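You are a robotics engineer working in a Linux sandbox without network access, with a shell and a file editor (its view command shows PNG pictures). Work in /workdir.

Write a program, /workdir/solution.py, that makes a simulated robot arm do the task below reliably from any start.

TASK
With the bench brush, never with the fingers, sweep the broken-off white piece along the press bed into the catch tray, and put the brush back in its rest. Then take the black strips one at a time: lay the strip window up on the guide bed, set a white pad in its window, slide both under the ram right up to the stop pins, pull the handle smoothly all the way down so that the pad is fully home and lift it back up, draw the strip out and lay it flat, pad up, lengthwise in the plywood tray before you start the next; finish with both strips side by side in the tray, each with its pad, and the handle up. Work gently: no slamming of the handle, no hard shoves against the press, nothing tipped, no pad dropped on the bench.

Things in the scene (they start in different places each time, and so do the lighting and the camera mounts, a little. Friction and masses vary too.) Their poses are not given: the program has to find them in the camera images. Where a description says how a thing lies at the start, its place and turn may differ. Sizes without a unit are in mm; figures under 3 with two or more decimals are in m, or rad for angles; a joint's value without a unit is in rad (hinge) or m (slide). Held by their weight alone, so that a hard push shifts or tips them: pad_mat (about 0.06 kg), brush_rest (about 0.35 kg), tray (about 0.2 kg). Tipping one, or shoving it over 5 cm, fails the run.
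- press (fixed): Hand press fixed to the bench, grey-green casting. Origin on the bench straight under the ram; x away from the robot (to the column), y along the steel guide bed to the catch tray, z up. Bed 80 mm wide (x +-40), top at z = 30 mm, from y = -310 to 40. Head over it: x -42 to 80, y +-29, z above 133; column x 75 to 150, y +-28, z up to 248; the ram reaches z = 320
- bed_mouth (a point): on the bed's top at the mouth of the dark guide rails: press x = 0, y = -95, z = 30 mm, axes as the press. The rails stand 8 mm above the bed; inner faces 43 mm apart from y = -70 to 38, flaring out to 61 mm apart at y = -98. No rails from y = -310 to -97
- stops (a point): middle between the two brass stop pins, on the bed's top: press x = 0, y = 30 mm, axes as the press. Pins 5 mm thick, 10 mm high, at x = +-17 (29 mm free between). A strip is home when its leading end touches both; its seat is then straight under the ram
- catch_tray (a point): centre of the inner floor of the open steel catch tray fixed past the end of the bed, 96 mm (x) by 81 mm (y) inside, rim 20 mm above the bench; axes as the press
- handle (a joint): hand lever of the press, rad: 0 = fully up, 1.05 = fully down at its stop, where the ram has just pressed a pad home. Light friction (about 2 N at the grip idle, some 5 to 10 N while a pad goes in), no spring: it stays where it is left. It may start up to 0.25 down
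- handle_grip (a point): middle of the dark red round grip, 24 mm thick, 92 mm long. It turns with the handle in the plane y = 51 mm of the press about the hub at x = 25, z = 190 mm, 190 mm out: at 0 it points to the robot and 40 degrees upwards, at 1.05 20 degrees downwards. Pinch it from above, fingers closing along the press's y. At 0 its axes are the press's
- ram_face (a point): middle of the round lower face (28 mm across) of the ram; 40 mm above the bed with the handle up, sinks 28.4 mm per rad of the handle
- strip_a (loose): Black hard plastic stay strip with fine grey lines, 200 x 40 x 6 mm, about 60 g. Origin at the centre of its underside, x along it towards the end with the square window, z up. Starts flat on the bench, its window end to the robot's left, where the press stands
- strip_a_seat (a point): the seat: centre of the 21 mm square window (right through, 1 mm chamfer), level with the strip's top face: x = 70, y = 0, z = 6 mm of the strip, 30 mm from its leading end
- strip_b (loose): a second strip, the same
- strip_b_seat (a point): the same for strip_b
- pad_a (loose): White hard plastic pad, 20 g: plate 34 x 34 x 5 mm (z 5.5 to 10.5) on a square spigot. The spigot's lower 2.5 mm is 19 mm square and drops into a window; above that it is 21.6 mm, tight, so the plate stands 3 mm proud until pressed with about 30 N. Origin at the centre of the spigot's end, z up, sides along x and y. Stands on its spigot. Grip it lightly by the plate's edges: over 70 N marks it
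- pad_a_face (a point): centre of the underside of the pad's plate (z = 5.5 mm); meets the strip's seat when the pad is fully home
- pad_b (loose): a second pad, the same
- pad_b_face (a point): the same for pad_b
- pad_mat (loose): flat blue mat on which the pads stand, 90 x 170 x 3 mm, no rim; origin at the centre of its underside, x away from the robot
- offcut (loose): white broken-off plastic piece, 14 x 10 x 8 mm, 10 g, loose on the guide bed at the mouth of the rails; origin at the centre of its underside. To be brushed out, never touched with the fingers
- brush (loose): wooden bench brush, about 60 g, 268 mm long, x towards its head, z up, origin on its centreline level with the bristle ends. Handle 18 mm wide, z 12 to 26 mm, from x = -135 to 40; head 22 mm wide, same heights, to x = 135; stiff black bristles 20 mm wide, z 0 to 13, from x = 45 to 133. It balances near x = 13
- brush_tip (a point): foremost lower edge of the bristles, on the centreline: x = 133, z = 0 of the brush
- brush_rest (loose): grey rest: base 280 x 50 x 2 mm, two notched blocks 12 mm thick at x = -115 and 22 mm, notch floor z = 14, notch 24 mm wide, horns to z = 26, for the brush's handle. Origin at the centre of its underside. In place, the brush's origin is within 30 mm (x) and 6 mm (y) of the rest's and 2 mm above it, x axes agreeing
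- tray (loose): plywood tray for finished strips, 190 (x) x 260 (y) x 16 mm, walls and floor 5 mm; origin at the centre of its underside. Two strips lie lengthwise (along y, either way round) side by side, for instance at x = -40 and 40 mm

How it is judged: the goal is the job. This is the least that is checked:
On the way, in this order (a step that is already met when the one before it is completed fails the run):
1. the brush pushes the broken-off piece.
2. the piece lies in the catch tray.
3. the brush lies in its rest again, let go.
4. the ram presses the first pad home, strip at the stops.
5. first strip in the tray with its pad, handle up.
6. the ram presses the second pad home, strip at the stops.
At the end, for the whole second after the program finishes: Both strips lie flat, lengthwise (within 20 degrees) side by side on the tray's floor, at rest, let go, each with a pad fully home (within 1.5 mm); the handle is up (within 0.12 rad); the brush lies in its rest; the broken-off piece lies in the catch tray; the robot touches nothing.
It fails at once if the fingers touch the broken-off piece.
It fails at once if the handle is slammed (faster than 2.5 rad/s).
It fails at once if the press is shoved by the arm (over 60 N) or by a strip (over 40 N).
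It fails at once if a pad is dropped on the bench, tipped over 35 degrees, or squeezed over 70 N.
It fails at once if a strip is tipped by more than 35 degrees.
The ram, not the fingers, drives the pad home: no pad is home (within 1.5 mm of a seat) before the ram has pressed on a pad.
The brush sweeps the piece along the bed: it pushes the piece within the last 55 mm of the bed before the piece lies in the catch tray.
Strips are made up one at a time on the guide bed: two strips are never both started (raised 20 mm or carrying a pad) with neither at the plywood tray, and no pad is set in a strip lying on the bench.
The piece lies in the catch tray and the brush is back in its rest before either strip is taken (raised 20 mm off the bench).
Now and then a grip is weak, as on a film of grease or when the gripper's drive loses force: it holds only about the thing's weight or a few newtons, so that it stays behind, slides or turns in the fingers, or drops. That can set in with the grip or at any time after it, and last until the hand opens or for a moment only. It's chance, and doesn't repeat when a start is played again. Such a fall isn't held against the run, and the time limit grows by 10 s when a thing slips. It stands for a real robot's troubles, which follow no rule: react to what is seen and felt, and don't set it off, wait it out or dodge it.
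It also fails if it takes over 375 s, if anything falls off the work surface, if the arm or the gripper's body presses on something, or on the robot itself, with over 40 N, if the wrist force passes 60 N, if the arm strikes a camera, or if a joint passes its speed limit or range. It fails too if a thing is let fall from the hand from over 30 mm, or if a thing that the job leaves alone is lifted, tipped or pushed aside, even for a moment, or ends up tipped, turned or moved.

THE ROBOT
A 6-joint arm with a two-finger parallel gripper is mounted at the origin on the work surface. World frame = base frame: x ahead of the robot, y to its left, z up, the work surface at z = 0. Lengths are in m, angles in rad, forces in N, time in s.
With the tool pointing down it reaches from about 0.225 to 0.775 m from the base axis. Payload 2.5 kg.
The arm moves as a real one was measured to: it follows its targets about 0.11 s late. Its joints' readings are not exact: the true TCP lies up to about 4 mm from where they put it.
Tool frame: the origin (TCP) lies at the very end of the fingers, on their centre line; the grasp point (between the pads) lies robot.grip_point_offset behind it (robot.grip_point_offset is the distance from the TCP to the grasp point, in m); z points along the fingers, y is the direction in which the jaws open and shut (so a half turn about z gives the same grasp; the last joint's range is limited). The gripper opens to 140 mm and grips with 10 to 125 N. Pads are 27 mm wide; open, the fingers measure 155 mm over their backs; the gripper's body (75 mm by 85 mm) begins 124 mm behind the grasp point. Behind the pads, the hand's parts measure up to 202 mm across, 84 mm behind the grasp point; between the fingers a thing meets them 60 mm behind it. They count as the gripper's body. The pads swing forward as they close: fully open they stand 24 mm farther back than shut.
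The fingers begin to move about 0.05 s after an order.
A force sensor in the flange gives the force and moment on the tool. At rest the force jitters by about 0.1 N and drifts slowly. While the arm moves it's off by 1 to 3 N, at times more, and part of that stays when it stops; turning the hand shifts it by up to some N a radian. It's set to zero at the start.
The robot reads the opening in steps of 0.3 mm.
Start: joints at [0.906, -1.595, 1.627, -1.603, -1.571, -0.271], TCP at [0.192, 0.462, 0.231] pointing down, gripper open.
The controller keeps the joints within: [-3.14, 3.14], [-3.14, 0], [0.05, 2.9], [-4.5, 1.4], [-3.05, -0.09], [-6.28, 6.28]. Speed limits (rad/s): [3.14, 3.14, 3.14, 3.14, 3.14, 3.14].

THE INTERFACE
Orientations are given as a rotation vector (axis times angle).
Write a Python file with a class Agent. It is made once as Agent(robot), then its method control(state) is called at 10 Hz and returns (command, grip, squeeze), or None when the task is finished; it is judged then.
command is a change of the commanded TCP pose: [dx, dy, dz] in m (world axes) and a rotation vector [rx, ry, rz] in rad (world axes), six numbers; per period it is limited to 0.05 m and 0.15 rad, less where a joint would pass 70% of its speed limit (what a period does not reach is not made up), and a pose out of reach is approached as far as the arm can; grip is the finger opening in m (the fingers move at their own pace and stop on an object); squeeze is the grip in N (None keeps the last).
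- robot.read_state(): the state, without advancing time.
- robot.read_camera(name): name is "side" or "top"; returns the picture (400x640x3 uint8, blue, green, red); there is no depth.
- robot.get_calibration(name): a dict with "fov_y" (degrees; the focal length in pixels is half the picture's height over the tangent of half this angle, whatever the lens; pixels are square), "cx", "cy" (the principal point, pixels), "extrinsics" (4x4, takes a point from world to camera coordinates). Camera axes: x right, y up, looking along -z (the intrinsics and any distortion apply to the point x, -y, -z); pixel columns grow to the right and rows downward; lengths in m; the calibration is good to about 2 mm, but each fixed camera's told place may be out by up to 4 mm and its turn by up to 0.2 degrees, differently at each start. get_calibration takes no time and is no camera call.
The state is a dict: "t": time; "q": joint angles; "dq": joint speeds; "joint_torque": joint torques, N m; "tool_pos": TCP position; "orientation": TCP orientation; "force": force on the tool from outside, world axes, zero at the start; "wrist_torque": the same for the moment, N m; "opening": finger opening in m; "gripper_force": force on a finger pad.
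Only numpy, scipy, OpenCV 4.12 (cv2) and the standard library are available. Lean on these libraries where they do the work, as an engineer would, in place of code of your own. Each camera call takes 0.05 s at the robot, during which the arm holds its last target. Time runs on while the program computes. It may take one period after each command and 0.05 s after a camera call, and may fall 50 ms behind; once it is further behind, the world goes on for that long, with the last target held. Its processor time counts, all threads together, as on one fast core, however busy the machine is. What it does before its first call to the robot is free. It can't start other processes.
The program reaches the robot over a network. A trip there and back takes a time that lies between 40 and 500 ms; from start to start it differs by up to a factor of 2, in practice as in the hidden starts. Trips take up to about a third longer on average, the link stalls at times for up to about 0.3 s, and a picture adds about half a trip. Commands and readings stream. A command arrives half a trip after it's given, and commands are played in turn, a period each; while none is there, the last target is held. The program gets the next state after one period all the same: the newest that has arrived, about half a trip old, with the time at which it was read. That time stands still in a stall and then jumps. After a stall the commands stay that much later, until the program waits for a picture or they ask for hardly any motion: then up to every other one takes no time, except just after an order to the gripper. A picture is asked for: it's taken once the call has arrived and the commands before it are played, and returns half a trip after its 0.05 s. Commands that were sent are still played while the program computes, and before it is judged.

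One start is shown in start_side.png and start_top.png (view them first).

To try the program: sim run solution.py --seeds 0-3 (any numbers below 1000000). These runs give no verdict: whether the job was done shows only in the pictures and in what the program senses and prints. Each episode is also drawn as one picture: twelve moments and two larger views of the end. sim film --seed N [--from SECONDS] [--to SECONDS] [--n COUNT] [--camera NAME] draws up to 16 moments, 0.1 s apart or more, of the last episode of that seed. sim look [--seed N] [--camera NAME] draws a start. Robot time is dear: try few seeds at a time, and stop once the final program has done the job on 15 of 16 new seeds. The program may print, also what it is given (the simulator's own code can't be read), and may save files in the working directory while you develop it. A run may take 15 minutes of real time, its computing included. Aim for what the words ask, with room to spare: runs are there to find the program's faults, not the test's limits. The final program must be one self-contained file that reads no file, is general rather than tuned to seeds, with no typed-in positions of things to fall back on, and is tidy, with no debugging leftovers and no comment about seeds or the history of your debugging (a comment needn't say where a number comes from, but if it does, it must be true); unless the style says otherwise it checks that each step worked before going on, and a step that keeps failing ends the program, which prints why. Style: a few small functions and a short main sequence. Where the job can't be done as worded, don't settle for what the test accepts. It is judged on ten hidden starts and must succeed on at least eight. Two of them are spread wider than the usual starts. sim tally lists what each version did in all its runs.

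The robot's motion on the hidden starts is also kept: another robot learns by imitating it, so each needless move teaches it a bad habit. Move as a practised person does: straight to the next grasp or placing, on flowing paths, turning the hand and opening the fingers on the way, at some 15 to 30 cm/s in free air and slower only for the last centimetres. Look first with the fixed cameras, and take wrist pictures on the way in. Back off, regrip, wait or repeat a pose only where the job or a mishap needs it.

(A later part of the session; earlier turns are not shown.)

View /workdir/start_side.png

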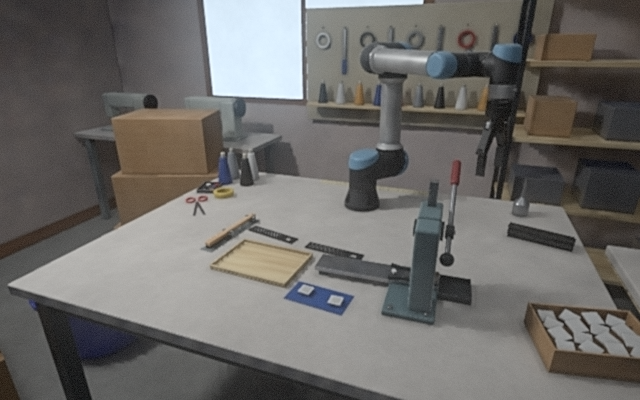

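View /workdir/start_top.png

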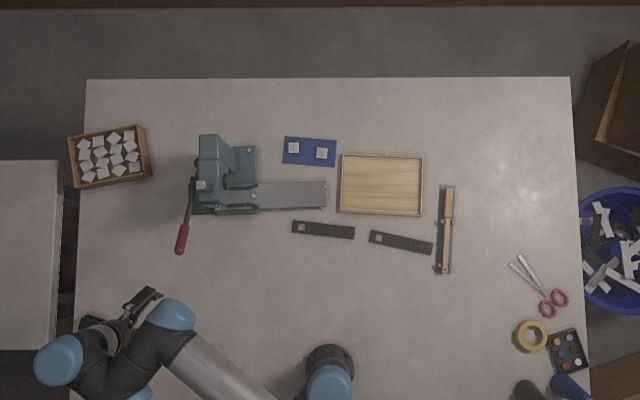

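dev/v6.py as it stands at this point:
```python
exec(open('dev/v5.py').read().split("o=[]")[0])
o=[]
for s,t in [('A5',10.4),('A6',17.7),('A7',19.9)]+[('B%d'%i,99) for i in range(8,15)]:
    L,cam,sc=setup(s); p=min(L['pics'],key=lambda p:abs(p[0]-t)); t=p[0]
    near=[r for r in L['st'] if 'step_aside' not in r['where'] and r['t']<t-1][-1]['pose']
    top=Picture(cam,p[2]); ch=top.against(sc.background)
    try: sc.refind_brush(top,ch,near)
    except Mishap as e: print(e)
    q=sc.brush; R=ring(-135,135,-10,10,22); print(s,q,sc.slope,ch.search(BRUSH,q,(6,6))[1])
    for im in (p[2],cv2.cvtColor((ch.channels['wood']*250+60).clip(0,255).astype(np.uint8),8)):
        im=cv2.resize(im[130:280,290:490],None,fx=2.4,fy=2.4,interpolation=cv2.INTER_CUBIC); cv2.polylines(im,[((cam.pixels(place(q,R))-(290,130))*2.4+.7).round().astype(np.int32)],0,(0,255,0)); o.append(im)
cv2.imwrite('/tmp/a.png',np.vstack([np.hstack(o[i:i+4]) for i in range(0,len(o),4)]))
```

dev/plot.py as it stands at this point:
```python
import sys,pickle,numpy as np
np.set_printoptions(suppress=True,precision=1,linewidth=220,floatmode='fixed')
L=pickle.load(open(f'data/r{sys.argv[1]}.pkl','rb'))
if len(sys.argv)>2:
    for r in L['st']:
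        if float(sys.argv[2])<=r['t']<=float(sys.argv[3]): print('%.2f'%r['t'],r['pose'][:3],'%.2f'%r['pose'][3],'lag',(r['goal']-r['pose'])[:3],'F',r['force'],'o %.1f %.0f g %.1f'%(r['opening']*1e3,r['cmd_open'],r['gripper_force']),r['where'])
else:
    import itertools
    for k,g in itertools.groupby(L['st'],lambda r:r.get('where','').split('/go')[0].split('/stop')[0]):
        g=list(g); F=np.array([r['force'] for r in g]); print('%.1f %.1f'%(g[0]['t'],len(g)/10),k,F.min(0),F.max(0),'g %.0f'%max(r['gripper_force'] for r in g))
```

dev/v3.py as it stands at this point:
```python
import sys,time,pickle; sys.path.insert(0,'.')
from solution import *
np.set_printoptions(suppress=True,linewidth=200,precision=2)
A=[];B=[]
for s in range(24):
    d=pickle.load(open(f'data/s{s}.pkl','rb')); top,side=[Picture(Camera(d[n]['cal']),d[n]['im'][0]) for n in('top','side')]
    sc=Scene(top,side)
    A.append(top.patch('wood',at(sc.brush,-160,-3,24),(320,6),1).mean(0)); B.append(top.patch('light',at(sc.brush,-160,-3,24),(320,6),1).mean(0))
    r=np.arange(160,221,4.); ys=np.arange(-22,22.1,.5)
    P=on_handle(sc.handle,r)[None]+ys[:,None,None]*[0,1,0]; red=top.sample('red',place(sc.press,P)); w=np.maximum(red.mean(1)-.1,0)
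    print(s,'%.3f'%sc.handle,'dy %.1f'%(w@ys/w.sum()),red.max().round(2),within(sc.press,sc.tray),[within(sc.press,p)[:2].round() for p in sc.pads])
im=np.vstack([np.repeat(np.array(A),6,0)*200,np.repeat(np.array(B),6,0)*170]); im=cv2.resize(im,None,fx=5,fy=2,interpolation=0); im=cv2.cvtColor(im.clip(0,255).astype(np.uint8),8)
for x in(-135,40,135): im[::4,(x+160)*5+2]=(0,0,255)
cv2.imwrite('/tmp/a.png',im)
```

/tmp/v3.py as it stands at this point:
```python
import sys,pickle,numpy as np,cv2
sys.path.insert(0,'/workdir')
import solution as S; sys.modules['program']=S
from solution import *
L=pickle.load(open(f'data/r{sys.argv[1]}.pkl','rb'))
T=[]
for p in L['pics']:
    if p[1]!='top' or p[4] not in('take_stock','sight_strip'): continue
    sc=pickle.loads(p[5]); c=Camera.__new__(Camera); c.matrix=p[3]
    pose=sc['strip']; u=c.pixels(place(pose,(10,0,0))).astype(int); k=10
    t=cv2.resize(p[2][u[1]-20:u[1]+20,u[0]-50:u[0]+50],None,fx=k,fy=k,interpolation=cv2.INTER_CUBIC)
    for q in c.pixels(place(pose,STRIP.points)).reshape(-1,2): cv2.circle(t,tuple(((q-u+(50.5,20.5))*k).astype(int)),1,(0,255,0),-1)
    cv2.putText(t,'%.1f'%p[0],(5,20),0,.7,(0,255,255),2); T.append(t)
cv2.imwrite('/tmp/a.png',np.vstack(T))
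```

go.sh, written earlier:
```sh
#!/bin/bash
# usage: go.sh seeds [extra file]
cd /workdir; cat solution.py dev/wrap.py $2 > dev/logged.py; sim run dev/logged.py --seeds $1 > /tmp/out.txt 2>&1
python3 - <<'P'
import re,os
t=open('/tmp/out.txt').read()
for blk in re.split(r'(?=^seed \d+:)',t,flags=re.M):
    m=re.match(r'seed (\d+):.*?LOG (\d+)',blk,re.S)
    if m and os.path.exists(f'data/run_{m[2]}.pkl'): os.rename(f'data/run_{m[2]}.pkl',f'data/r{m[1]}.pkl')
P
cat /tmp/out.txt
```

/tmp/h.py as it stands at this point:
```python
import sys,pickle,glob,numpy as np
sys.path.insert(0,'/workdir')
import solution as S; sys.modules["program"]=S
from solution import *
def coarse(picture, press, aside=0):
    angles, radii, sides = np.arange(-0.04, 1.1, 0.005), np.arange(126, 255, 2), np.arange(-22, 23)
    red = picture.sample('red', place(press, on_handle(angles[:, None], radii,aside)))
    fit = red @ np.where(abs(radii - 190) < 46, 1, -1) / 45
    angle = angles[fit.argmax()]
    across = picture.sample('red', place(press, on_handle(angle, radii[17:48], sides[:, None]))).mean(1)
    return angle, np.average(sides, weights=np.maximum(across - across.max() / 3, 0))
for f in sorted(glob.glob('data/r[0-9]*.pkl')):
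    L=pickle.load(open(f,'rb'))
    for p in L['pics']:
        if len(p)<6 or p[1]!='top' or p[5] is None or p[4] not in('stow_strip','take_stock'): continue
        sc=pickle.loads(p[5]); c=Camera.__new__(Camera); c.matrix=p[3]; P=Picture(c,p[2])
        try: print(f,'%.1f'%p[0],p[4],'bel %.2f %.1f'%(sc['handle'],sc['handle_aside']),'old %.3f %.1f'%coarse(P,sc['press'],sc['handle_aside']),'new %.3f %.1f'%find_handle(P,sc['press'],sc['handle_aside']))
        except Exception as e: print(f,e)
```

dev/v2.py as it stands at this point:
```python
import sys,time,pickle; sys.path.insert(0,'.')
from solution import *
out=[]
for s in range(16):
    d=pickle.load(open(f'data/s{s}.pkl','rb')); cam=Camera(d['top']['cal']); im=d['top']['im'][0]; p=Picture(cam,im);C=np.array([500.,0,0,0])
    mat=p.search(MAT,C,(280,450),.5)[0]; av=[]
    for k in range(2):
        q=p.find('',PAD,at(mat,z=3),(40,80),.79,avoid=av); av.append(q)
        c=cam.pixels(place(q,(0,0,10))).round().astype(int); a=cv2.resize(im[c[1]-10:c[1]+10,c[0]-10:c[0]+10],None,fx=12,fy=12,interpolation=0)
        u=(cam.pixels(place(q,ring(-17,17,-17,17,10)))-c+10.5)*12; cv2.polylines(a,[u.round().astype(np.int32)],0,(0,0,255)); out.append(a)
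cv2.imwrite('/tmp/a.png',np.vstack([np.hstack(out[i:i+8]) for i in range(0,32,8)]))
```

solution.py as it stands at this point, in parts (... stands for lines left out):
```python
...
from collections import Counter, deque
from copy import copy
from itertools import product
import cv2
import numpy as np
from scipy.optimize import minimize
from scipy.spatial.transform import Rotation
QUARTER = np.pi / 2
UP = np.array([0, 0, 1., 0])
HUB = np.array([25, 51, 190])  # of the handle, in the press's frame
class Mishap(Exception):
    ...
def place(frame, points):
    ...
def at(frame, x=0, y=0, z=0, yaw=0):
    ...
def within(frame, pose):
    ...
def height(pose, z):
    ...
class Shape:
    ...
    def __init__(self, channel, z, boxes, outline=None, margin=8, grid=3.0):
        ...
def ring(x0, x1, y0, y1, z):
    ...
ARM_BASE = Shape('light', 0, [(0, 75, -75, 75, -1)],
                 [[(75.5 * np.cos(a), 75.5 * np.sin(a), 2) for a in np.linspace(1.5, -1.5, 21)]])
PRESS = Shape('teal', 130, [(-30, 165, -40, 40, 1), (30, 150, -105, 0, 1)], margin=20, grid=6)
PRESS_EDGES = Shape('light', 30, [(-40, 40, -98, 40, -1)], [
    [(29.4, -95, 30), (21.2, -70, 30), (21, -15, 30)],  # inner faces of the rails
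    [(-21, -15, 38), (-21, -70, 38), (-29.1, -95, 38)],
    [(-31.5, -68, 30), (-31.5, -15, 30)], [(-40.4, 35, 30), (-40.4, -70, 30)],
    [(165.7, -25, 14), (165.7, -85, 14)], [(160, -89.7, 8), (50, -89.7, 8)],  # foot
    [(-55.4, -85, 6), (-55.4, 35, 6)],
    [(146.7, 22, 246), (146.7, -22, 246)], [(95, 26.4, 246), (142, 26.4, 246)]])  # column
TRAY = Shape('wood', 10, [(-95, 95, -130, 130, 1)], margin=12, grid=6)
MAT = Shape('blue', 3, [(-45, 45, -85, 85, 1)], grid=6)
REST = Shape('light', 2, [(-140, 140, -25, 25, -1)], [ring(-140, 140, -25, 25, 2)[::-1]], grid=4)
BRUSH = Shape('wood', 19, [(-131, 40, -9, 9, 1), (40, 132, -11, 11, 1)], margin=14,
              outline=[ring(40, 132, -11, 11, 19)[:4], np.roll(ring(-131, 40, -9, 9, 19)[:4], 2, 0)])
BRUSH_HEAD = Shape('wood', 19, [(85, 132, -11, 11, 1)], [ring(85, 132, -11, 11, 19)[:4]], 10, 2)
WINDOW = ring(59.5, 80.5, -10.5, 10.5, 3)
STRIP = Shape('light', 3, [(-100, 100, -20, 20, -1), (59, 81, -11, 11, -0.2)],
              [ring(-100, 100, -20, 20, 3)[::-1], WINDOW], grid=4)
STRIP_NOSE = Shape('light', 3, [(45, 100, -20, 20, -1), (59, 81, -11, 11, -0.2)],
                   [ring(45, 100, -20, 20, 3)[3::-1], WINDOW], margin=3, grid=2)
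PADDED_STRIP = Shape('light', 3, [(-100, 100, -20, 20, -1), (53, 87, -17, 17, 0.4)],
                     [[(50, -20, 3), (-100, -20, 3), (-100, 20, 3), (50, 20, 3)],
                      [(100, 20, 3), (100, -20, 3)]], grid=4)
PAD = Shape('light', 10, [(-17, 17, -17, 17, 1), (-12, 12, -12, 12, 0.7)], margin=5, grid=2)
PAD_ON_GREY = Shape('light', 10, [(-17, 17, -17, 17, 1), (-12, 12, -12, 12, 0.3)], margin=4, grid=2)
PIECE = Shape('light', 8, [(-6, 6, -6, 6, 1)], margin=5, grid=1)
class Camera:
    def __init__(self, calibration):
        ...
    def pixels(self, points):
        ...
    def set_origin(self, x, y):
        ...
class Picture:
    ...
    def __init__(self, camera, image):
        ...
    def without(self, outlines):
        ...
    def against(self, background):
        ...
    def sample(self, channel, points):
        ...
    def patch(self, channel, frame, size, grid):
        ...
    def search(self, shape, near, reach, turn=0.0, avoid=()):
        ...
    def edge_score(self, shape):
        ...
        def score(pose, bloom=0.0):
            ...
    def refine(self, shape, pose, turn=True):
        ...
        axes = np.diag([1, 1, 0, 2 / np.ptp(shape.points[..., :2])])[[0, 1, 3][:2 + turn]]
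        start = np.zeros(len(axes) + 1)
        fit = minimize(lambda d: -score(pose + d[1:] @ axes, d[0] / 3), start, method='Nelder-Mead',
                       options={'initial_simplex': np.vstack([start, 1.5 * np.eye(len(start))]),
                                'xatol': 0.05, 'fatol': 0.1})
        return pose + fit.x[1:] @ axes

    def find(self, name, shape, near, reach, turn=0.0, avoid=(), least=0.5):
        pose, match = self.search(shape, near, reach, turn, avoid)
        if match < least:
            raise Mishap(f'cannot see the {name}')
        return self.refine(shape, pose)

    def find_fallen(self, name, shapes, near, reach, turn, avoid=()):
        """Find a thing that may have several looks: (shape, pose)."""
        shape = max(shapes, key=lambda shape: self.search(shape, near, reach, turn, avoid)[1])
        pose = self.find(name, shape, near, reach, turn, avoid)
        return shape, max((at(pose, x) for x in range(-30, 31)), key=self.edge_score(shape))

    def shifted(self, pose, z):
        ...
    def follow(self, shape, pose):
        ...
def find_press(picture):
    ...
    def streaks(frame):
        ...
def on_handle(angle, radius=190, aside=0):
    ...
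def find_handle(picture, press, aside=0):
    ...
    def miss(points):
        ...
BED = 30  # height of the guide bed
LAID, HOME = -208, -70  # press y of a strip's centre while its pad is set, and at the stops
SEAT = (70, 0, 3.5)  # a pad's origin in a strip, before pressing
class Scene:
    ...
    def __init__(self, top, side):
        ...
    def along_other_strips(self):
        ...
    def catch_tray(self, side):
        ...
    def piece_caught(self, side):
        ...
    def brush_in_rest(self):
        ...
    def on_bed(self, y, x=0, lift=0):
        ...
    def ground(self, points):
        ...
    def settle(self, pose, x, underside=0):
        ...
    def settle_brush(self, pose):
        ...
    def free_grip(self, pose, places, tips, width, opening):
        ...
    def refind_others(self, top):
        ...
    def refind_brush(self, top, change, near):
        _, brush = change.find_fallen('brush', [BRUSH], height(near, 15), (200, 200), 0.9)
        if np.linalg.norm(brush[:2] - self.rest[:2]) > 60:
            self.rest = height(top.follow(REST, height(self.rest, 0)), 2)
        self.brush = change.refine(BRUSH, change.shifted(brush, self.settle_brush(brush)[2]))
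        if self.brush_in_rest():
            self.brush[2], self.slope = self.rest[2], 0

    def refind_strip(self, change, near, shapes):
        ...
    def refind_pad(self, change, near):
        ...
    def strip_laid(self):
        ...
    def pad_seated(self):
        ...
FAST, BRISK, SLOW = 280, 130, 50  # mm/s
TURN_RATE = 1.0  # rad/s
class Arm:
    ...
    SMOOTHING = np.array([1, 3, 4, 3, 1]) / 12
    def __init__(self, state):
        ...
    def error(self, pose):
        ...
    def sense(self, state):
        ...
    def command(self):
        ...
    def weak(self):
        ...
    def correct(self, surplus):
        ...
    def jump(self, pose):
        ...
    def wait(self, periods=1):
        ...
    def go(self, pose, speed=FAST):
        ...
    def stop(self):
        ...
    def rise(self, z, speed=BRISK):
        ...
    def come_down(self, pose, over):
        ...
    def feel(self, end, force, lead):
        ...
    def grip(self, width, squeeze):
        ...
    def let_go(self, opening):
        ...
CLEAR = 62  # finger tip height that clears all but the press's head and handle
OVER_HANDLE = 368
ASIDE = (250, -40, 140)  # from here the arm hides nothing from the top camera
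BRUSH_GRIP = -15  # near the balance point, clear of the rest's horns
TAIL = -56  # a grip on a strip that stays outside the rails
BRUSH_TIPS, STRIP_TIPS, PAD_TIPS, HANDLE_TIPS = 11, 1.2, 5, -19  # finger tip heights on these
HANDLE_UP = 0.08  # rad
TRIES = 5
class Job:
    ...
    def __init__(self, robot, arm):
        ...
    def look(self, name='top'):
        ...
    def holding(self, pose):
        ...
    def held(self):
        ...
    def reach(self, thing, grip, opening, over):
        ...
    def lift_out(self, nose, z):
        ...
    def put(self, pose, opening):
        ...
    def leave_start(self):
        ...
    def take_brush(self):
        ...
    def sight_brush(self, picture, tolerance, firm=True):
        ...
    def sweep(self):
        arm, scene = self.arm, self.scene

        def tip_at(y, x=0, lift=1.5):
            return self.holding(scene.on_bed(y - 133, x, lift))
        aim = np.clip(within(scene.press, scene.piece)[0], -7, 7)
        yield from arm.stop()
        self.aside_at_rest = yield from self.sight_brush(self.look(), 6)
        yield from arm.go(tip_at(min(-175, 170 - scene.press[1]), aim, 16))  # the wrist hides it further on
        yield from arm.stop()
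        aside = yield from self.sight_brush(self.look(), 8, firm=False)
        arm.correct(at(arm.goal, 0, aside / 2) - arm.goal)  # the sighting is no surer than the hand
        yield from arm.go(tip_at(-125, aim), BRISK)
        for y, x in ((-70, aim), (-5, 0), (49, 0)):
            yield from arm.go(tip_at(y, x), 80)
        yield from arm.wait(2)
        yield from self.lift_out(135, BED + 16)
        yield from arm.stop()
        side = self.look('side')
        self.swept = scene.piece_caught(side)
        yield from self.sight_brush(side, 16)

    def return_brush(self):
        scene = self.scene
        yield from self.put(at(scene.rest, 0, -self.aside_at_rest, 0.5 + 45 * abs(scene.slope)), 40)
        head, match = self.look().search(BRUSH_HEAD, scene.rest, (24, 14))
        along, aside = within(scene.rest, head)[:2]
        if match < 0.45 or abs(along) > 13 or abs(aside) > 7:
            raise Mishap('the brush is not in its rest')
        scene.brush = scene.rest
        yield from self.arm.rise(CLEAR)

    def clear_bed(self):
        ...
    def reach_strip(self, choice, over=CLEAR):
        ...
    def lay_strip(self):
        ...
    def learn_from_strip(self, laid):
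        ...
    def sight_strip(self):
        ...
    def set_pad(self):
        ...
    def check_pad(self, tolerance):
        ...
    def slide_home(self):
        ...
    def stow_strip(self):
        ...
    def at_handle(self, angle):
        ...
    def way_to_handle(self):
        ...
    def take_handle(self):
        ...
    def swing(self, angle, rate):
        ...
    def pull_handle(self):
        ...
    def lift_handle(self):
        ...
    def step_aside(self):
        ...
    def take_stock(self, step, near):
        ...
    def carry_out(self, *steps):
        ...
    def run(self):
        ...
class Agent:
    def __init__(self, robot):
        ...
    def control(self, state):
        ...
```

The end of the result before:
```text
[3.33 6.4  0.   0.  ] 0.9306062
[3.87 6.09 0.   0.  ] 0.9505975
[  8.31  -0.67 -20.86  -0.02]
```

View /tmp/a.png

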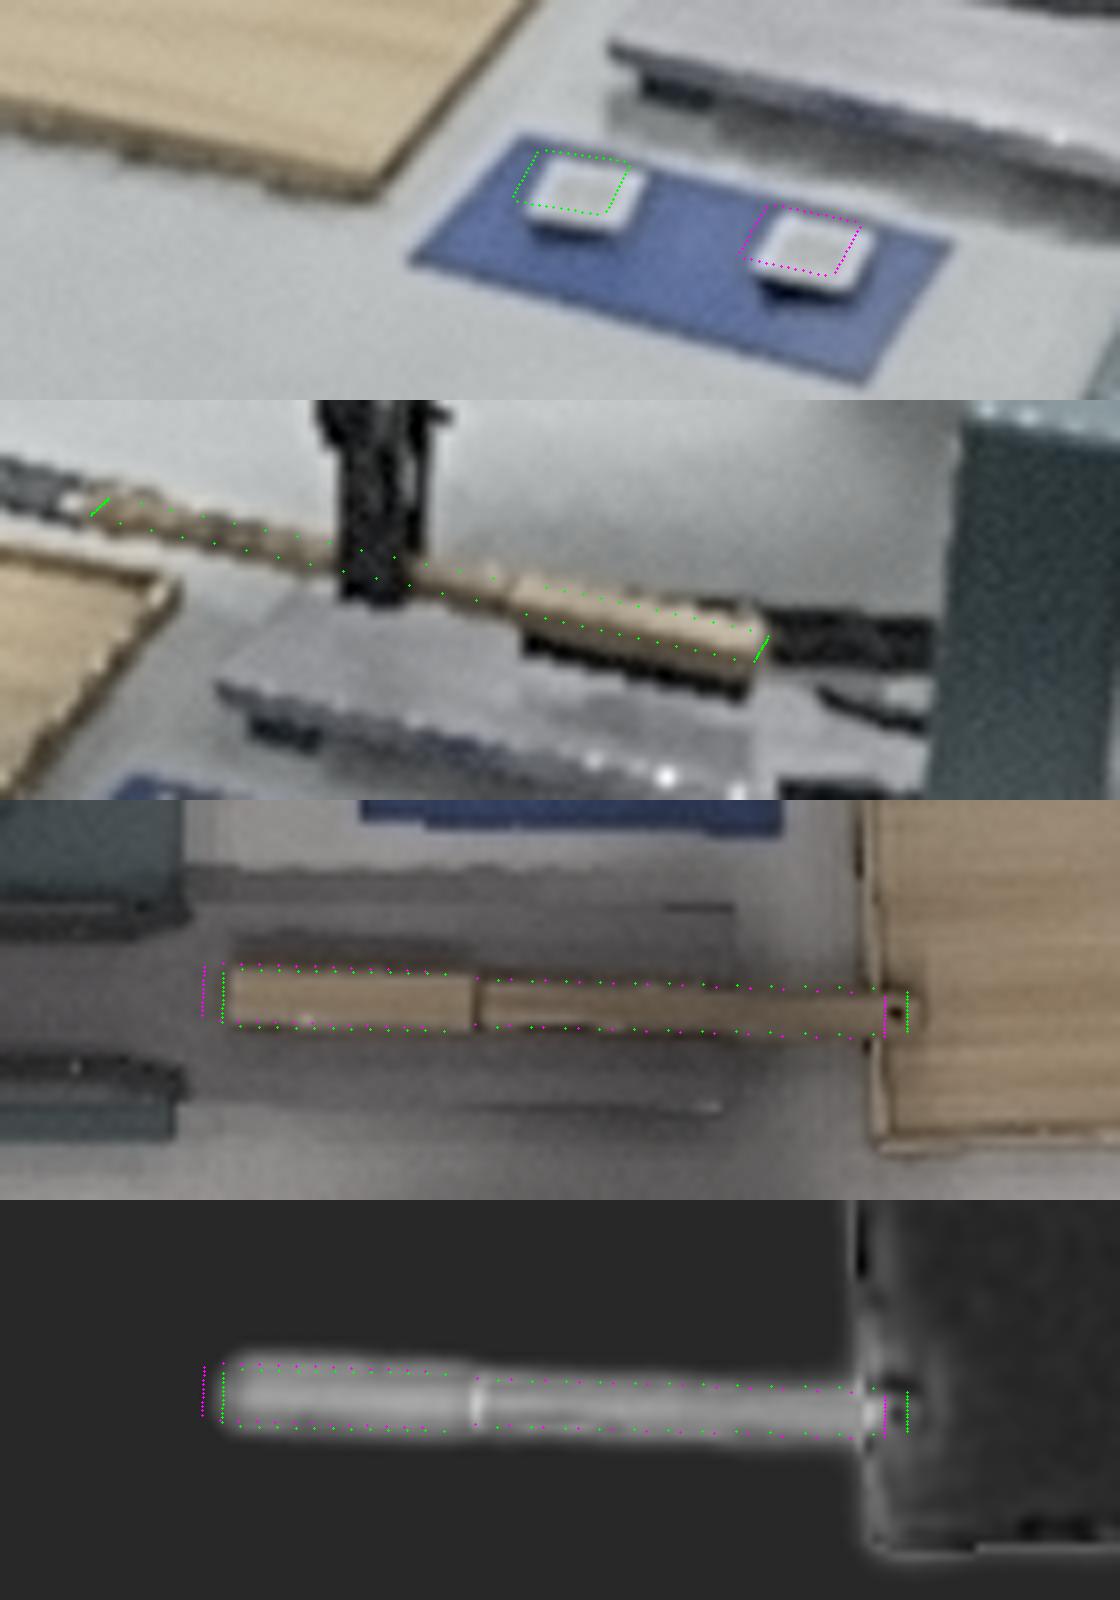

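```bash
cd /workdir && python3 - <<'E'
s=open('solution.py').read()
def R(a,b):
    global s
    assert s.count(a)==1,a
    s=s.replace(a,b)
R("self.sight_brush(side, 16)","self.sight_brush(side, 24)")
R("""        if self.brush_in_rest():
            self.brush[2], self.slope""","""        if np.all(abs(within(self.tray, at(self.brush, -140))[:2]) < (95, 130)):  # the tail is lost on wood
            self.brush = change.slide(BRUSH_HEAD, self.brush)
        if self.brush_in_rest():
            self.brush[2], self.slope""")
R("""        pose = self.find(name, shape, near, reach, turn, avoid)
        return shape, max((at(pose, x) for x in range(-30, 31)), key=self.edge_score(shape))
""","""        return shape, self.slide(shape, self.find(name, shape, near, reach, turn, avoid))
""")
R("""    def find(self, name""","""    def slide(self, shape, pose):
        \"\"\"The pose along the shape's own length at which the outline fits best.\"\"\"
        return max((at(pose, x) for x in range(-30, 31)), key=self.edge_score(shape))

    def find(self, name""")
R("at(scene.rest, 0, -self.aside_at_rest","at(scene.rest, 3, -self.aside_at_rest")
open('solution.py','w').write(s)
E
python3 /tmp/v6.py; sim film --seed 201 --from 25 --to 40 --n 12 --camera side
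```

View /workdir/pics/part_4_201.png

View /workdir/pics/film_77_201.png

```text
[3.33 6.4  0.   0.  ] 0.9306062
[3.87 6.09 0.   0.  ] 0.9505975
[  1.31  -0.55 -20.86  -0.02]
picture: /workdir/pics/part_7_201.png
```

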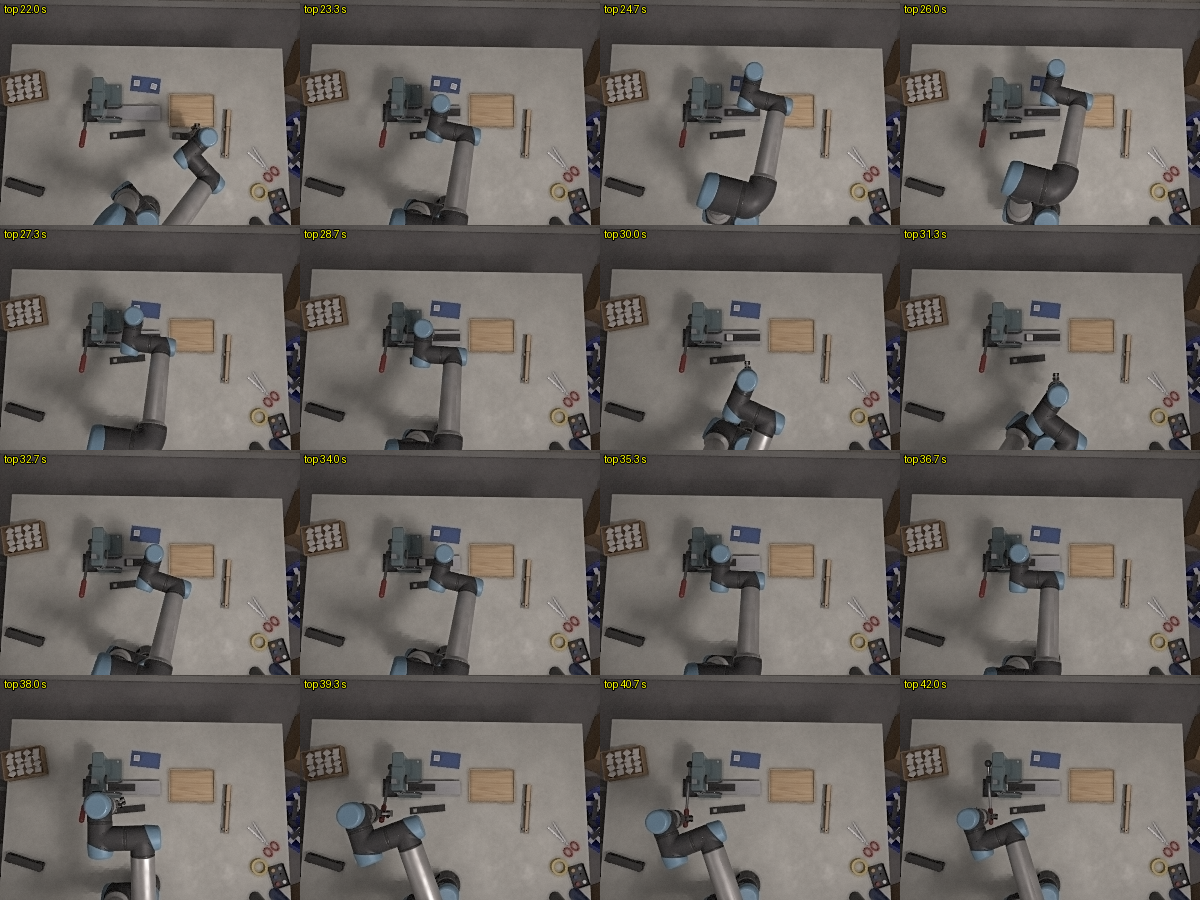

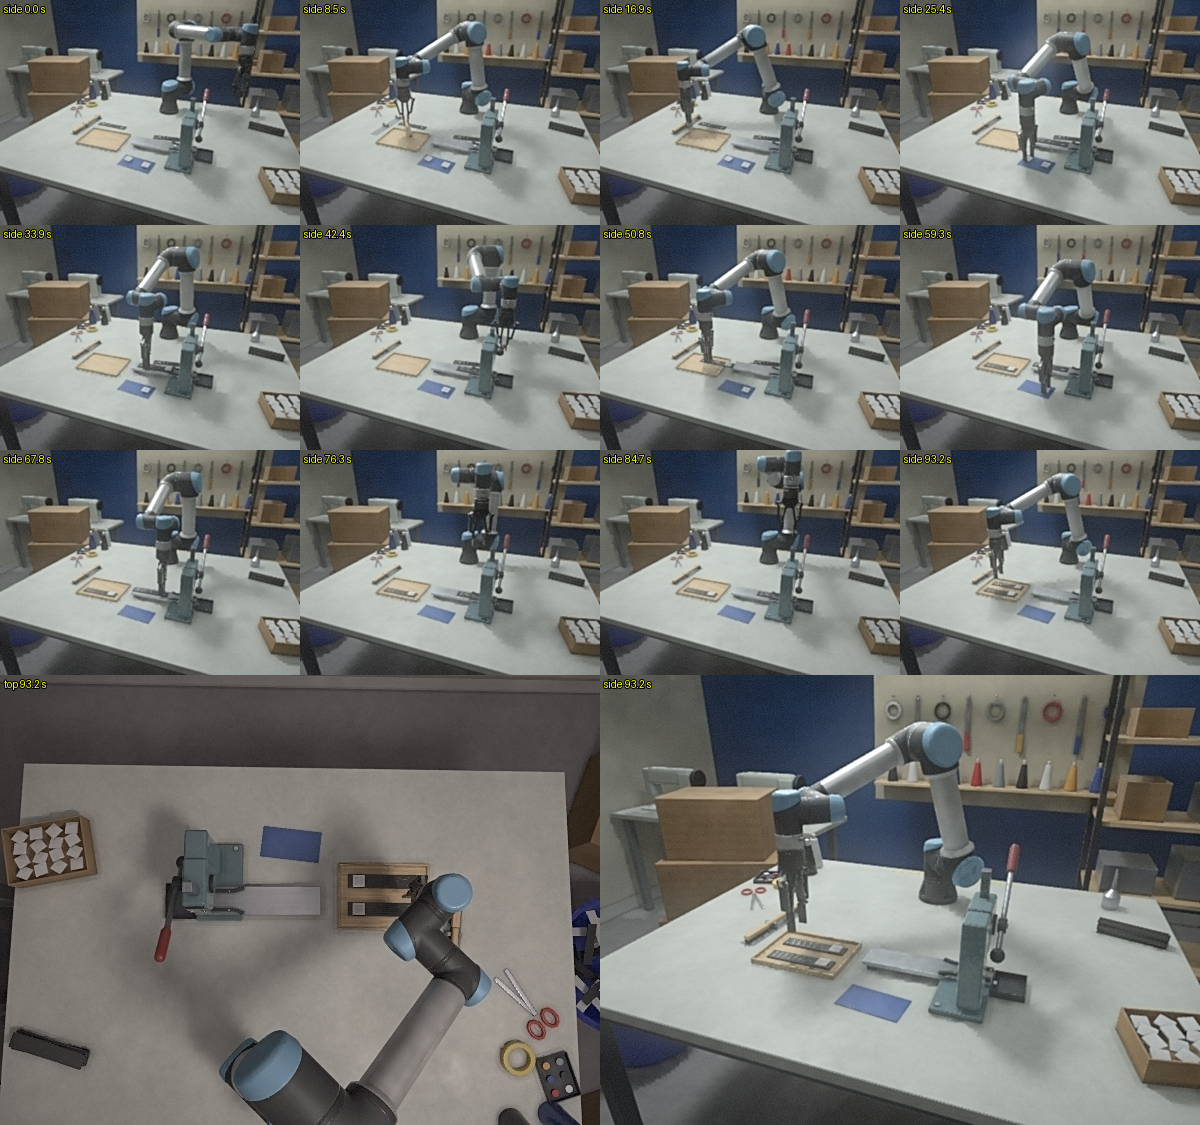

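```bash
cd /workdir && cat > /tmp/x.py <<'E'
def _run(s):
    sc=s.scene
    yield from s.leave_start(); yield from s.carry_out(s.clear_bed)
    sc.strip, sc.pad = sc.strips.pop(0), sc.pads.pop(0); print(sc.strip,sc.pad,sc.press)
    yield from s.carry_out(s.lay_strip,s.set_pad,s.slide_home)
Job.run=_run
E
dev/go.sh 201 /tmp/x.py; python3 dev/plot.py 201 25.3 29.6; python3 /tmp/v3.py 201
```

View /tmp/a.png

```text
seed 201: ran (35.45 s, 0.66 s of it while the program computed)
  peaks (forces smoothed over 0.04 s; joint_speed as a share of its limit): {'wrist_N': 18.28, 'joint_speed': 0.32}
  printed:
    LOG 1799218485081931470
    0.0   handle 0.170 2.4
    6.9   fit BRUSH_HEAD 0.76 [-1.67  1.83  0.    0.  ]
    9.5   fit BRUSH_HEAD 0.82 [0.31 2.17 0.   0.  ]
    9.5   trim [1.09 0.02 0.   0.  ] at [530.94 -85.96  57.     1.59]
    13.9   piece 0.20 -6 50
    13.9   fit BRUSH_HEAD 0.71 [-0.96 -2.66  0.    0.  ]
    [ 371.06 -290.48    0.      1.52] [682.91 -34.22   3.    -0.3 ] [526.5  237.01   0.     0.02]
    25.6   fit STRIP_NOSE 0.84 [0.4  0.65 0.   0.  ]
    25.6   trim [1.74 0.03 0.   0.  ] at [682.26 -34.23   8.     1.27]
    28.7   feel True left [ 0.    0.   -0.93] F [-2.62  0.45  6.27] dt 1.4
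    33.5   feel True left [-0.09  5.11  0.  ] F [ -1.31 -12.86   2.49] dt 1.3
    34.0 END trim [1.74 0.03 0.   0.  ] 
seed 201 drawn, picture: /workdir/pics/film_79_201.png
1 run
25.31 [682.8 -34.2   8.5] 1.27 lag [ 0.1 -0.0 -0.5] F [0.4 1.4 0.5] o 45.1 30 g 0.0 _run/set_pad/grip
25.41 [682.9 -34.2   8.1] 1.27 lag [ 0.0 -0.0 -0.1] F [0.5 1.0 0.8] o 40.0 0 g 0.0 _run/set_pad/grip
25.51 [682.9 -34.2   8.0] 1.27 lag [ 0.0  0.0 -0.0] F [0.6 0.5 0.8] o 34.9 0 g 0.1 _run/set_pad/grip
25.60 [682.3 -34.3   8.1] 1.27 lag [-0.1  0.0 11.0] F [0.6 0.7 1.9] o 32.9 0 g 15.1 _run/set_pad/rise/go
26.01 [682.3 -34.3   8.1] 1.27 lag [-0.1  0.0 22.1] F [-0.0  0.8  1.9] o 32.9 0 g 15.1 _run/set_pad/rise/go
26.11 [682.3 -34.2   8.2] 1.27 lag [-0.0  0.0 33.2] F [0.3 0.6 0.6] o 32.9 0 g 15.0 _run/set_pad/rise/go
26.21 [682.2 -34.2   9.0] 1.27 lag [ 0.1 -0.0 43.5] F [-0.3  0.3 -0.1] o 32.9 0 g 15.0 _run/set_pad/rise/go
26.29 [682.1 -34.2  11.4] 1.27 lag [-21.9  19.1  41.1] F [ 0.2  1.0 -0.2] o 32.9 0 g 15.0 _run/set_pad/come_down/go
26.40 [682.1 -34.2  17.7] 1.27 lag [-43.9  38.2  34.8] F [-0.1  0.4 -0.5] o 32.9 0 g 15.0 _run/set_pad/come_down/go
26.49 [682.1 -34.1  26.0] 1.27 lag [-65.9  57.2  26.5] F [ 1.3 -0.4 -0.5] o 32.9 0 g 15.0 _run/set_pad/come_down/go
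26.61 [680.4 -32.7  37.5] 1.27 lag [-86.2  74.8  15.0] F [ 1.1  0.2 -0.3] o 32.9 0 g 15.0 _run/set_pad/come_down/go
26.71 [674.3 -27.3  45.5] 1.29 lag [-102.1   88.6    7.0] F [ 1.4 -0.3  0.7] o 32.9 0 g 15.0 _run/set_pad/come_down/go
26.80 [662.9 -17.4  50.0] 1.31 lag [-112.7   97.8    2.5] F [ 1.9 -1.9  1.0] o 32.9 0 g 15.0 _run/set_pad/come_down/go
26.89 [646.6  -3.1  52.0] 1.34 lag [-118.4  102.5    0.5] F [1.7 0.4 0.5] o 32.9 0 g 15.0 _run/set_pad/come_down/go
27.01 [622.7  17.8  52.6] 1.39 lag [-94.5  81.6  -3.3] F [ 0.2 -1.3 -0.3] o 32.9 0 g 15.0 _run/set_pad/come_down/go
27.11 [601.8  35.9  52.7] 1.44 lag [-73.6  63.5  -6.6] F [ 0.7  1.3 -0.3] o 32.9 0 g 15.0 _run/set_pad/come_down/go
27.19 [583.7  51.7  52.7] 1.47 lag [-55.5  47.7  -9.9] F [0.5 1.4 0.2] o 32.9 0 g 15.0 _run/set_pad/come_down/go
27.30 [561.2  71.3  52.5] 1.52 lag [-33.0  28.2 -11.2] F [-0.9 -0.1  1.3] o 32.9 0 g 15.0 _run/set_pad/_feel/feel
27.40 [544.4  85.7  51.7] 1.55 lag [-16.2  13.7 -10.4] F [-1.7  2.0  0.8] o 32.9 0 g 15.0 _run/set_pad/_feel/feel
27.51 [533.4  95.2  49.8] 1.58 lag [-5.2  4.3 -8.5] F [-1.2  1.3 -0.3] o 32.9 0 g 15.0 _run/set_pad/_feel/feel
27.61 [529.3  98.6  47.2] 1.59 lag [-1.1  0.8 -5.9] F [-0.1  1.0 -0.1] o 32.9 0 g 15.0 _run/set_pad/_feel/feel
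27.71 [528.4  99.3  44.7] 1.59 lag [-0.2  0.1 -3.4] F [-1.1 -0.2  0.1] o 32.9 0 g 15.0 _run/set_pad/_feel/feel
27.82 [528.2  99.4  42.6] 1.59 lag [ 0.0 -0.0 -1.5] F [-0.5  0.3  0.5] o 32.9 0 g 15.0 _run/set_pad/_feel/feel
27.91 [528.2  99.4  41.7] 1.59 lag [ 0.1 -0.0 -1.5] F [-0.1  0.1  0.6] o 32.9 0 g 15.0 _run/set_pad/_feel/feel
28.01 [528.2  99.4  41.3] 1.59 lag [ 0.0 -0.0 -1.5] F [-0.5  0.5  1.4] o 32.9 0 g 15.0 _run/set_pad/_feel/feel
28.12 [528.2  99.4  41.1] 1.59 lag [ 0.0  0.0 -1.5] F [-0.5  0.6  1.1] o 32.9 0 g 15.0 _run/set_pad/_feel/feel
28.21 [528.2  99.4  40.5] 1.59 lag [ 0.0 -0.0 -1.5] F [-0.3  0.5  1.0] o 32.9 0 g 15.0 _run/set_pad/_feel/feel
28.31 [528.2  99.4  40.0] 1.59 lag [ 0.0 -0.0 -1.5] F [-0.2 -0.2  0.6] o 32.9 0 g 15.0 _run/set_pad/_feel/feel
28.41 [528.2  99.4  39.7] 1.59 lag [ 0.0 -0.0 -1.5] F [-0.1  0.2  0.9] o 32.9 0 g 15.0 _run/set_pad/_feel/feel
28.52 [528.2  99.4  39.1] 1.59 lag [ 0.0 -0.0 -1.5] F [-0.3  0.2  1.2] o 32.9 0 g 15.0 _run/set_pad/_feel/feel
28.61 [528.2  99.4  38.7] 1.59 lag [ 0.0  0.0 -1.2] F [-0.2  0.4  1.0] o 32.9 0 g 15.0 _run/set_pad/_feel/feel
28.71 [528.3  99.4  38.4] 1.59 lag [-0.1  0.0  0.0] F [-2.6  0.5  6.3] o 32.9 54 g 15.4 _run/set_pad/let_go
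28.82 [528.3  99.4  38.2] 1.59 lag [-0.1  0.0  0.2] F [-5.1  0.5 11.7] o 32.9 54 g 15.9 _run/set_pad/let_go
28.90 [528.4  99.4  38.2] 1.59 lag [-0.2  0.0 15.8] F [-5.2  0.3 13.3] o 32.9 54 g 15.9 _run/set_pad/rise/go
29.01 [528.2  99.4  38.2] 1.59 lag [  0.4 -25.2  15.8] F [-0.1  0.5  1.5] o 53.6 54 g 0.0 _run/slide_home/reach_strip/reach/come_down/go
29.11 [528.2  99.4  38.4] 1.59 lag [  0.9 -50.4  15.6] F [-0.2  0.7  1.1] o 53.9 54 g 0.0 _run/slide_home/reach_strip/reach/come_down/go
29.20 [528.2  99.3  39.2] 1.59 lag [  1.3 -75.5  14.8] F [-0.2  0.3  0.4] o 53.9 54 g 0.0 _run/slide_home/reach_strip/reach/come_down/go
29.29 [528.1  98.3  41.5] 1.59 lag [  1.8 -99.7  12.5] F [-0.4  1.3 -0.4] o 53.9 54 g 0.0 _run/slide_home/reach_strip/reach/come_down/go
29.39 [528.3  93.3  45.8] 1.59 lag [   2.1 -119.8    8.2] F [-0.2  1.8  0.2] o 53.9 54 g 0.0 _run/slide_home/reach_strip/reach/come_down/go
29.51 [528.7  78.6  50.9] 1.59 lag [   1.7 -105.1   -3.3] F [0.4 0.5 0.5] o 53.9 54 g 0.0 _run/slide_home/reach_strip/reach/come_down/go
```

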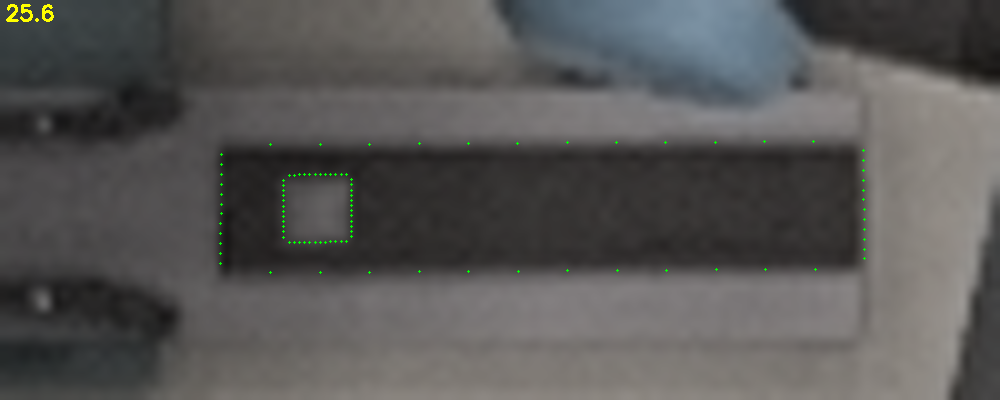

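```bash
cd /workdir && cat > /tmp/v7.py <<'E'
import sys,pickle,numpy as np,cv2
sys.path.insert(0,'/workdir')
import solution as S; sys.modules['program']=S
from solution import *
T=[]
for s in (201,101,103,200):
    L=pickle.load(open(f'data/r{s}.pkl','rb'))
    def pic(p):
        c=Camera.__new__(Camera); c.matrix=p[3].copy(); return Picture(c,p[2])
    ps=[p for p in L['pics'] if p[1]=='side']; sc=pickle.loads(ps[1][5]); tops=[p for p in L['pics'] if p[1]=='top' and p[0]>14]
    row=[]
    for p,q in ((ps[0],ps[1]),(ps[1],ps[1]),(tops[0],tops[0])):
        P=pic(q); u=P.camera.pixels(place(sc['press'],(0,60,8))).astype(int); w,h,k=35,22,8
        t=cv2.resize(p[2][u[1]-h:u[1]+h,u[0]-w:u[0]+w],None,fx=k,fy=k,interpolation=cv2.INTER_CUBIC)
        cv2.polylines(t,[((P.camera.pixels(place(sc['press'],ring(-44,44,42,122,8)))-u+(w+.5,h+.5))*k).astype(np.int32)],True,(0,255,0))
        row.append(t)
    T.append(np.hstack(row))
cv2.imwrite('/tmp/a.png',np.vstack(T))
E
python3 /tmp/v7.py
```

View /tmp/a.png

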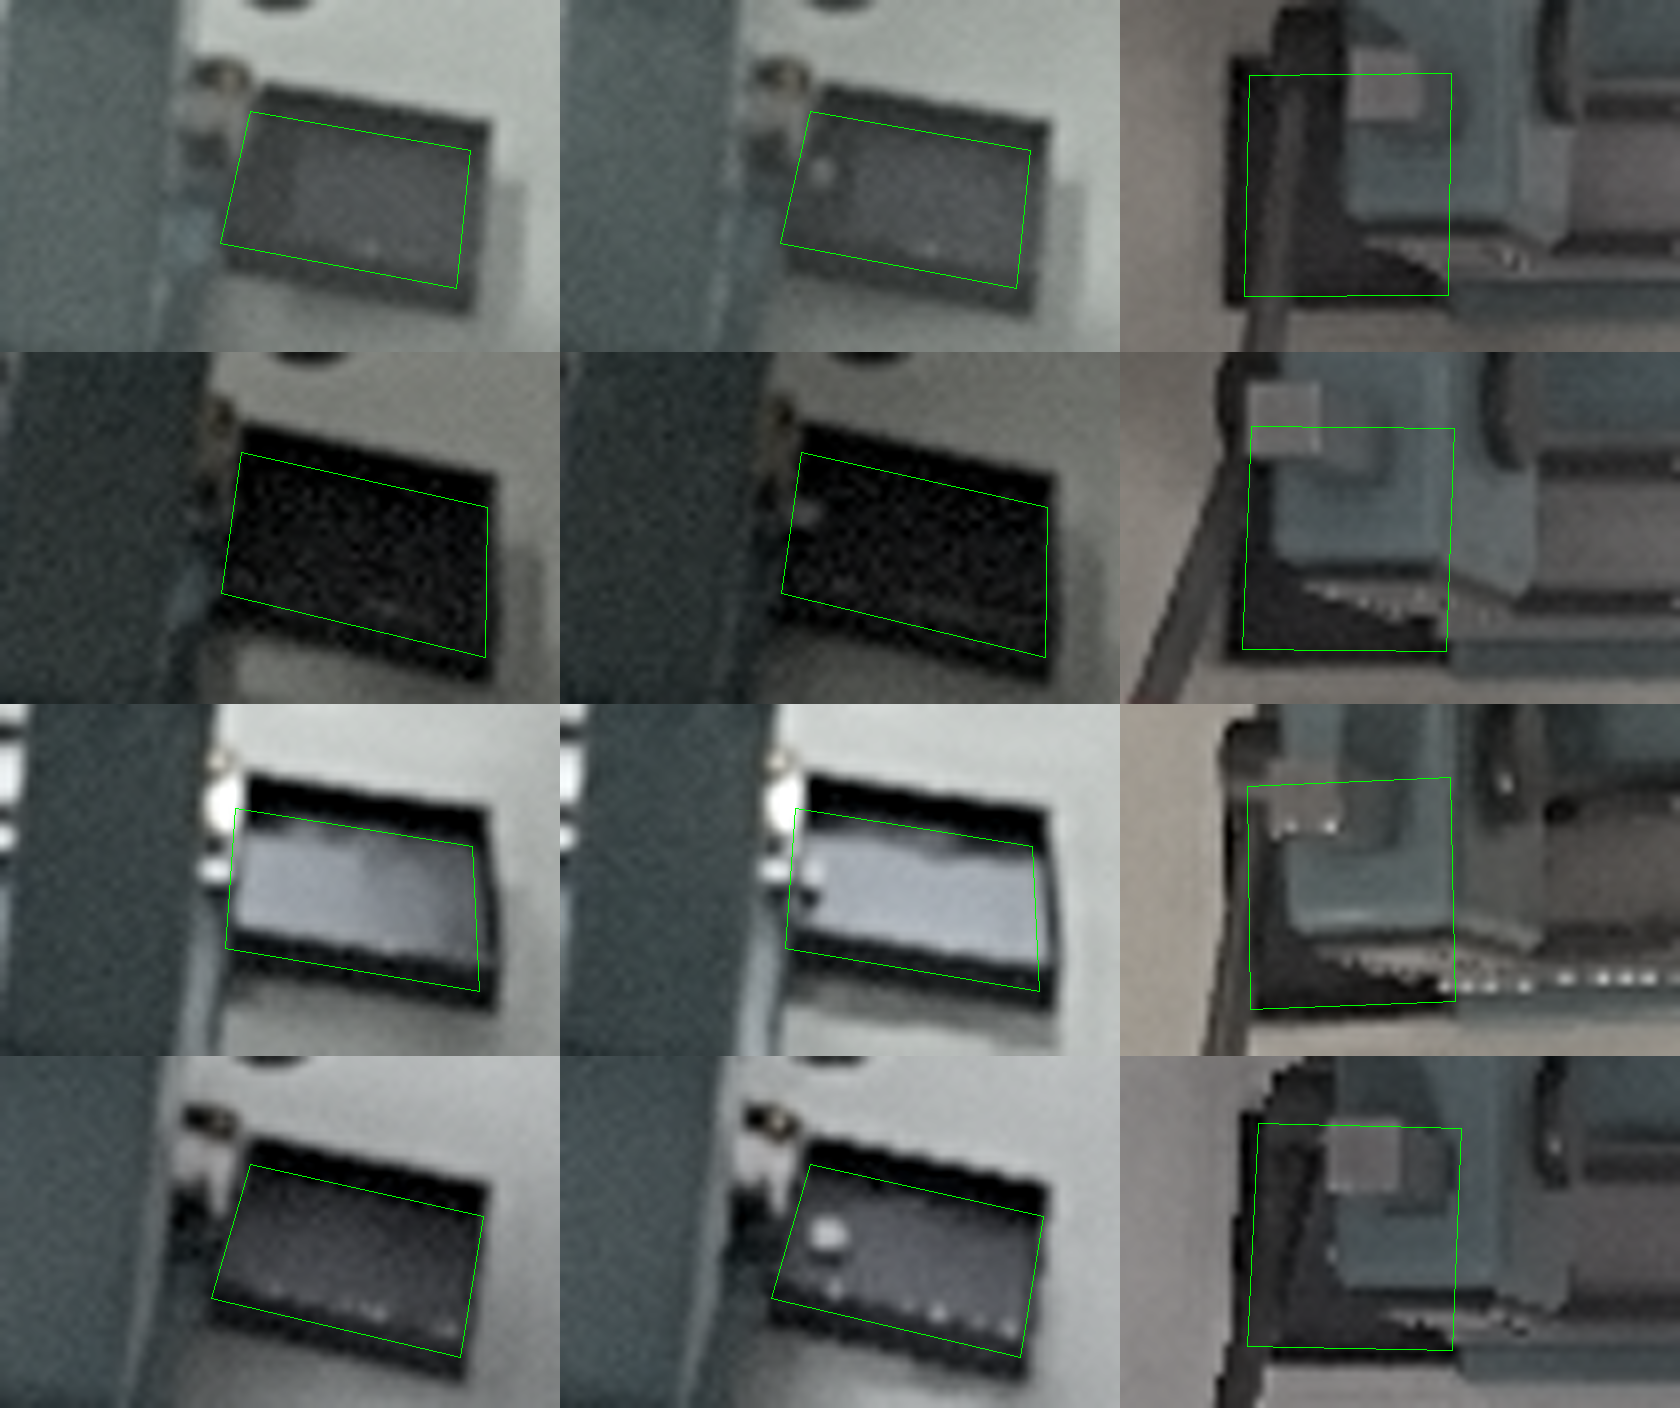

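```bash
cd /workdir && cat > /tmp/v8.py <<'E'
import sys,pickle,numpy as np,cv2,glob
sys.path.insert(0,'/workdir')
import solution as S; sys.modules['program']=S
from solution import *
def dog(d): return cv2.GaussianBlur(d,(0,0),2)-cv2.GaussianBlur(d,(0,0),6)
def pk(d): j,i=np.unravel_index(d.argmax(),d.shape); return '%.3f (%d,%d)'%(d.max(),-44+2*i,42+2*j)
for f in sorted(glob.glob('data/r[0-9]*.pkl')):
    try: L=pickle.load(open(f,'rb'))
    except Exception: continue
    ps=[p for p in L['pics'] if p[1]=='side' and len(p)>5]
    for q in ps[1:]:
        sc=pickle.loads(q[5]); c=Camera.__new__(Camera); c.matrix=q[3]
        a,b=[Picture(c,p[2]).patch('light',at(sc['press'],-44,42,8),(44,40),2) for p in(ps[0],q)]
        d=dog(b-a); print(f,'plain',pk(cv2.GaussianBlur(b-a,(0,0),1.5)),'dog',pk(d),'near %.3f'%d[:16,8:36].max(),'far %.3f'%d[20:].max())
N=[]
for s in range(24):
    D=pickle.load(open(f'data/s{s}.pkl','rb'))
    if len(D['side']['im'])<2: break
    top=Picture(Camera(D['top']['cal']),D['top']['im'][0]); cam=Camera(D['side']['cal']); sc=Scene(top,Picture(cam,D['side']['im'][0]))
    d=sc.catch_tray(Picture(cam,D['side']['im'][1]))-sc.empty_catch_tray; N.append((dog(d)[:16,8:36].max(),cv2.GaussianBlur(d,(0,0),1.5).max()))
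print(np.round(N,3).T)
E
python3 /tmp/v8.py
```

```text
data/r0.pkl plain 1.000 (-8,48) dog 0.519 (-8,50) near 0.519 far 0.018
data/r1.pkl plain 0.398 (-6,50) dog 0.147 (-6,50) near 0.147 far 0.049
data/r10.pkl plain 0.692 (-2,60) dog 0.373 (-2,60) near 0.373 far 0.028
data/r101.pkl plain 0.447 (-6,46) dog 0.282 (-6,42) near 0.282 far 0.074
data/r103.pkl plain 0.669 (16,120) dog 0.196 (-24,120) near 0.120 far 0.196
data/r11.pkl plain 0.299 (-8,50) dog 0.166 (-8,50) near 0.166 far 0.036
data/r12.pkl plain 0.536 (-10,48) dog 0.276 (-10,50) near 0.276 far 0.030
data/r13.pkl plain 1.135 (-12,50) dog 0.617 (-12,50) near 0.617 far 0.035
data/r17.pkl plain 0.932 (-6,50) dog 0.492 (-6,50) near 0.492 far 0.022
data/r2.pkl plain 1.095 (-8,42) dog 0.667 (-8,42) near 0.667 far 0.031
data/r200.pkl plain 0.765 (-4,54) dog 0.369 (-2,54) near 0.369 far 0.055
data/r201.pkl plain 0.198 (-6,50) dog 0.103 (-6,50) near 0.103 far 0.014
data/r3.pkl plain 0.953 (-4,48) dog 0.469 (-4,48) near 0.469 far 0.034
data/r3.pkl plain 0.956 (-4,48) dog 0.471 (-4,48) near 0.471 far 0.030
data/r3.pkl plain 0.952 (-4,48) dog 0.470 (-4,48) near 0.470 far 0.033
data/r3.pkl plain 0.959 (-4,48) dog 0.471 (-4,48) near 0.471 far 0.033
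data/r3.pkl plain 0.950 (-4,48) dog 0.472 (-4,48) near 0.472 far 0.033
data/r4.pkl plain 0.393 (-8,48) dog 0.226 (-8,46) near 0.226 far 0.025
data/r6.pkl plain 0.534 (-8,44) dog 0.390 (-6,42) near 0.390 far 0.021
data/r7.pkl plain 0.064 (42,108) dog 0.013 (-22,82) near 0.008 far 0.013
data/r7.pkl plain 0.595 (0,50) dog 0.286 (-2,52) near 0.286 far 0.013
[[0.014 0.01  0.02  0.018 0.01  0.015 0.012 0.014 0.013 0.012 0.009 0.008
  0.02  0.016 0.033 0.025 0.021 0.014 0.005 0.033 0.011 0.019 0.012 0.024]
 [0.043 0.025 0.034 0.053 0.018 0.034 0.02  0.022 0.023 0.018 0.02  0.021
  0.041 0.047 0.061 0.067 0.043 0.026 0.047 0.046 0.029 0.034 0.023 0.046]]
```

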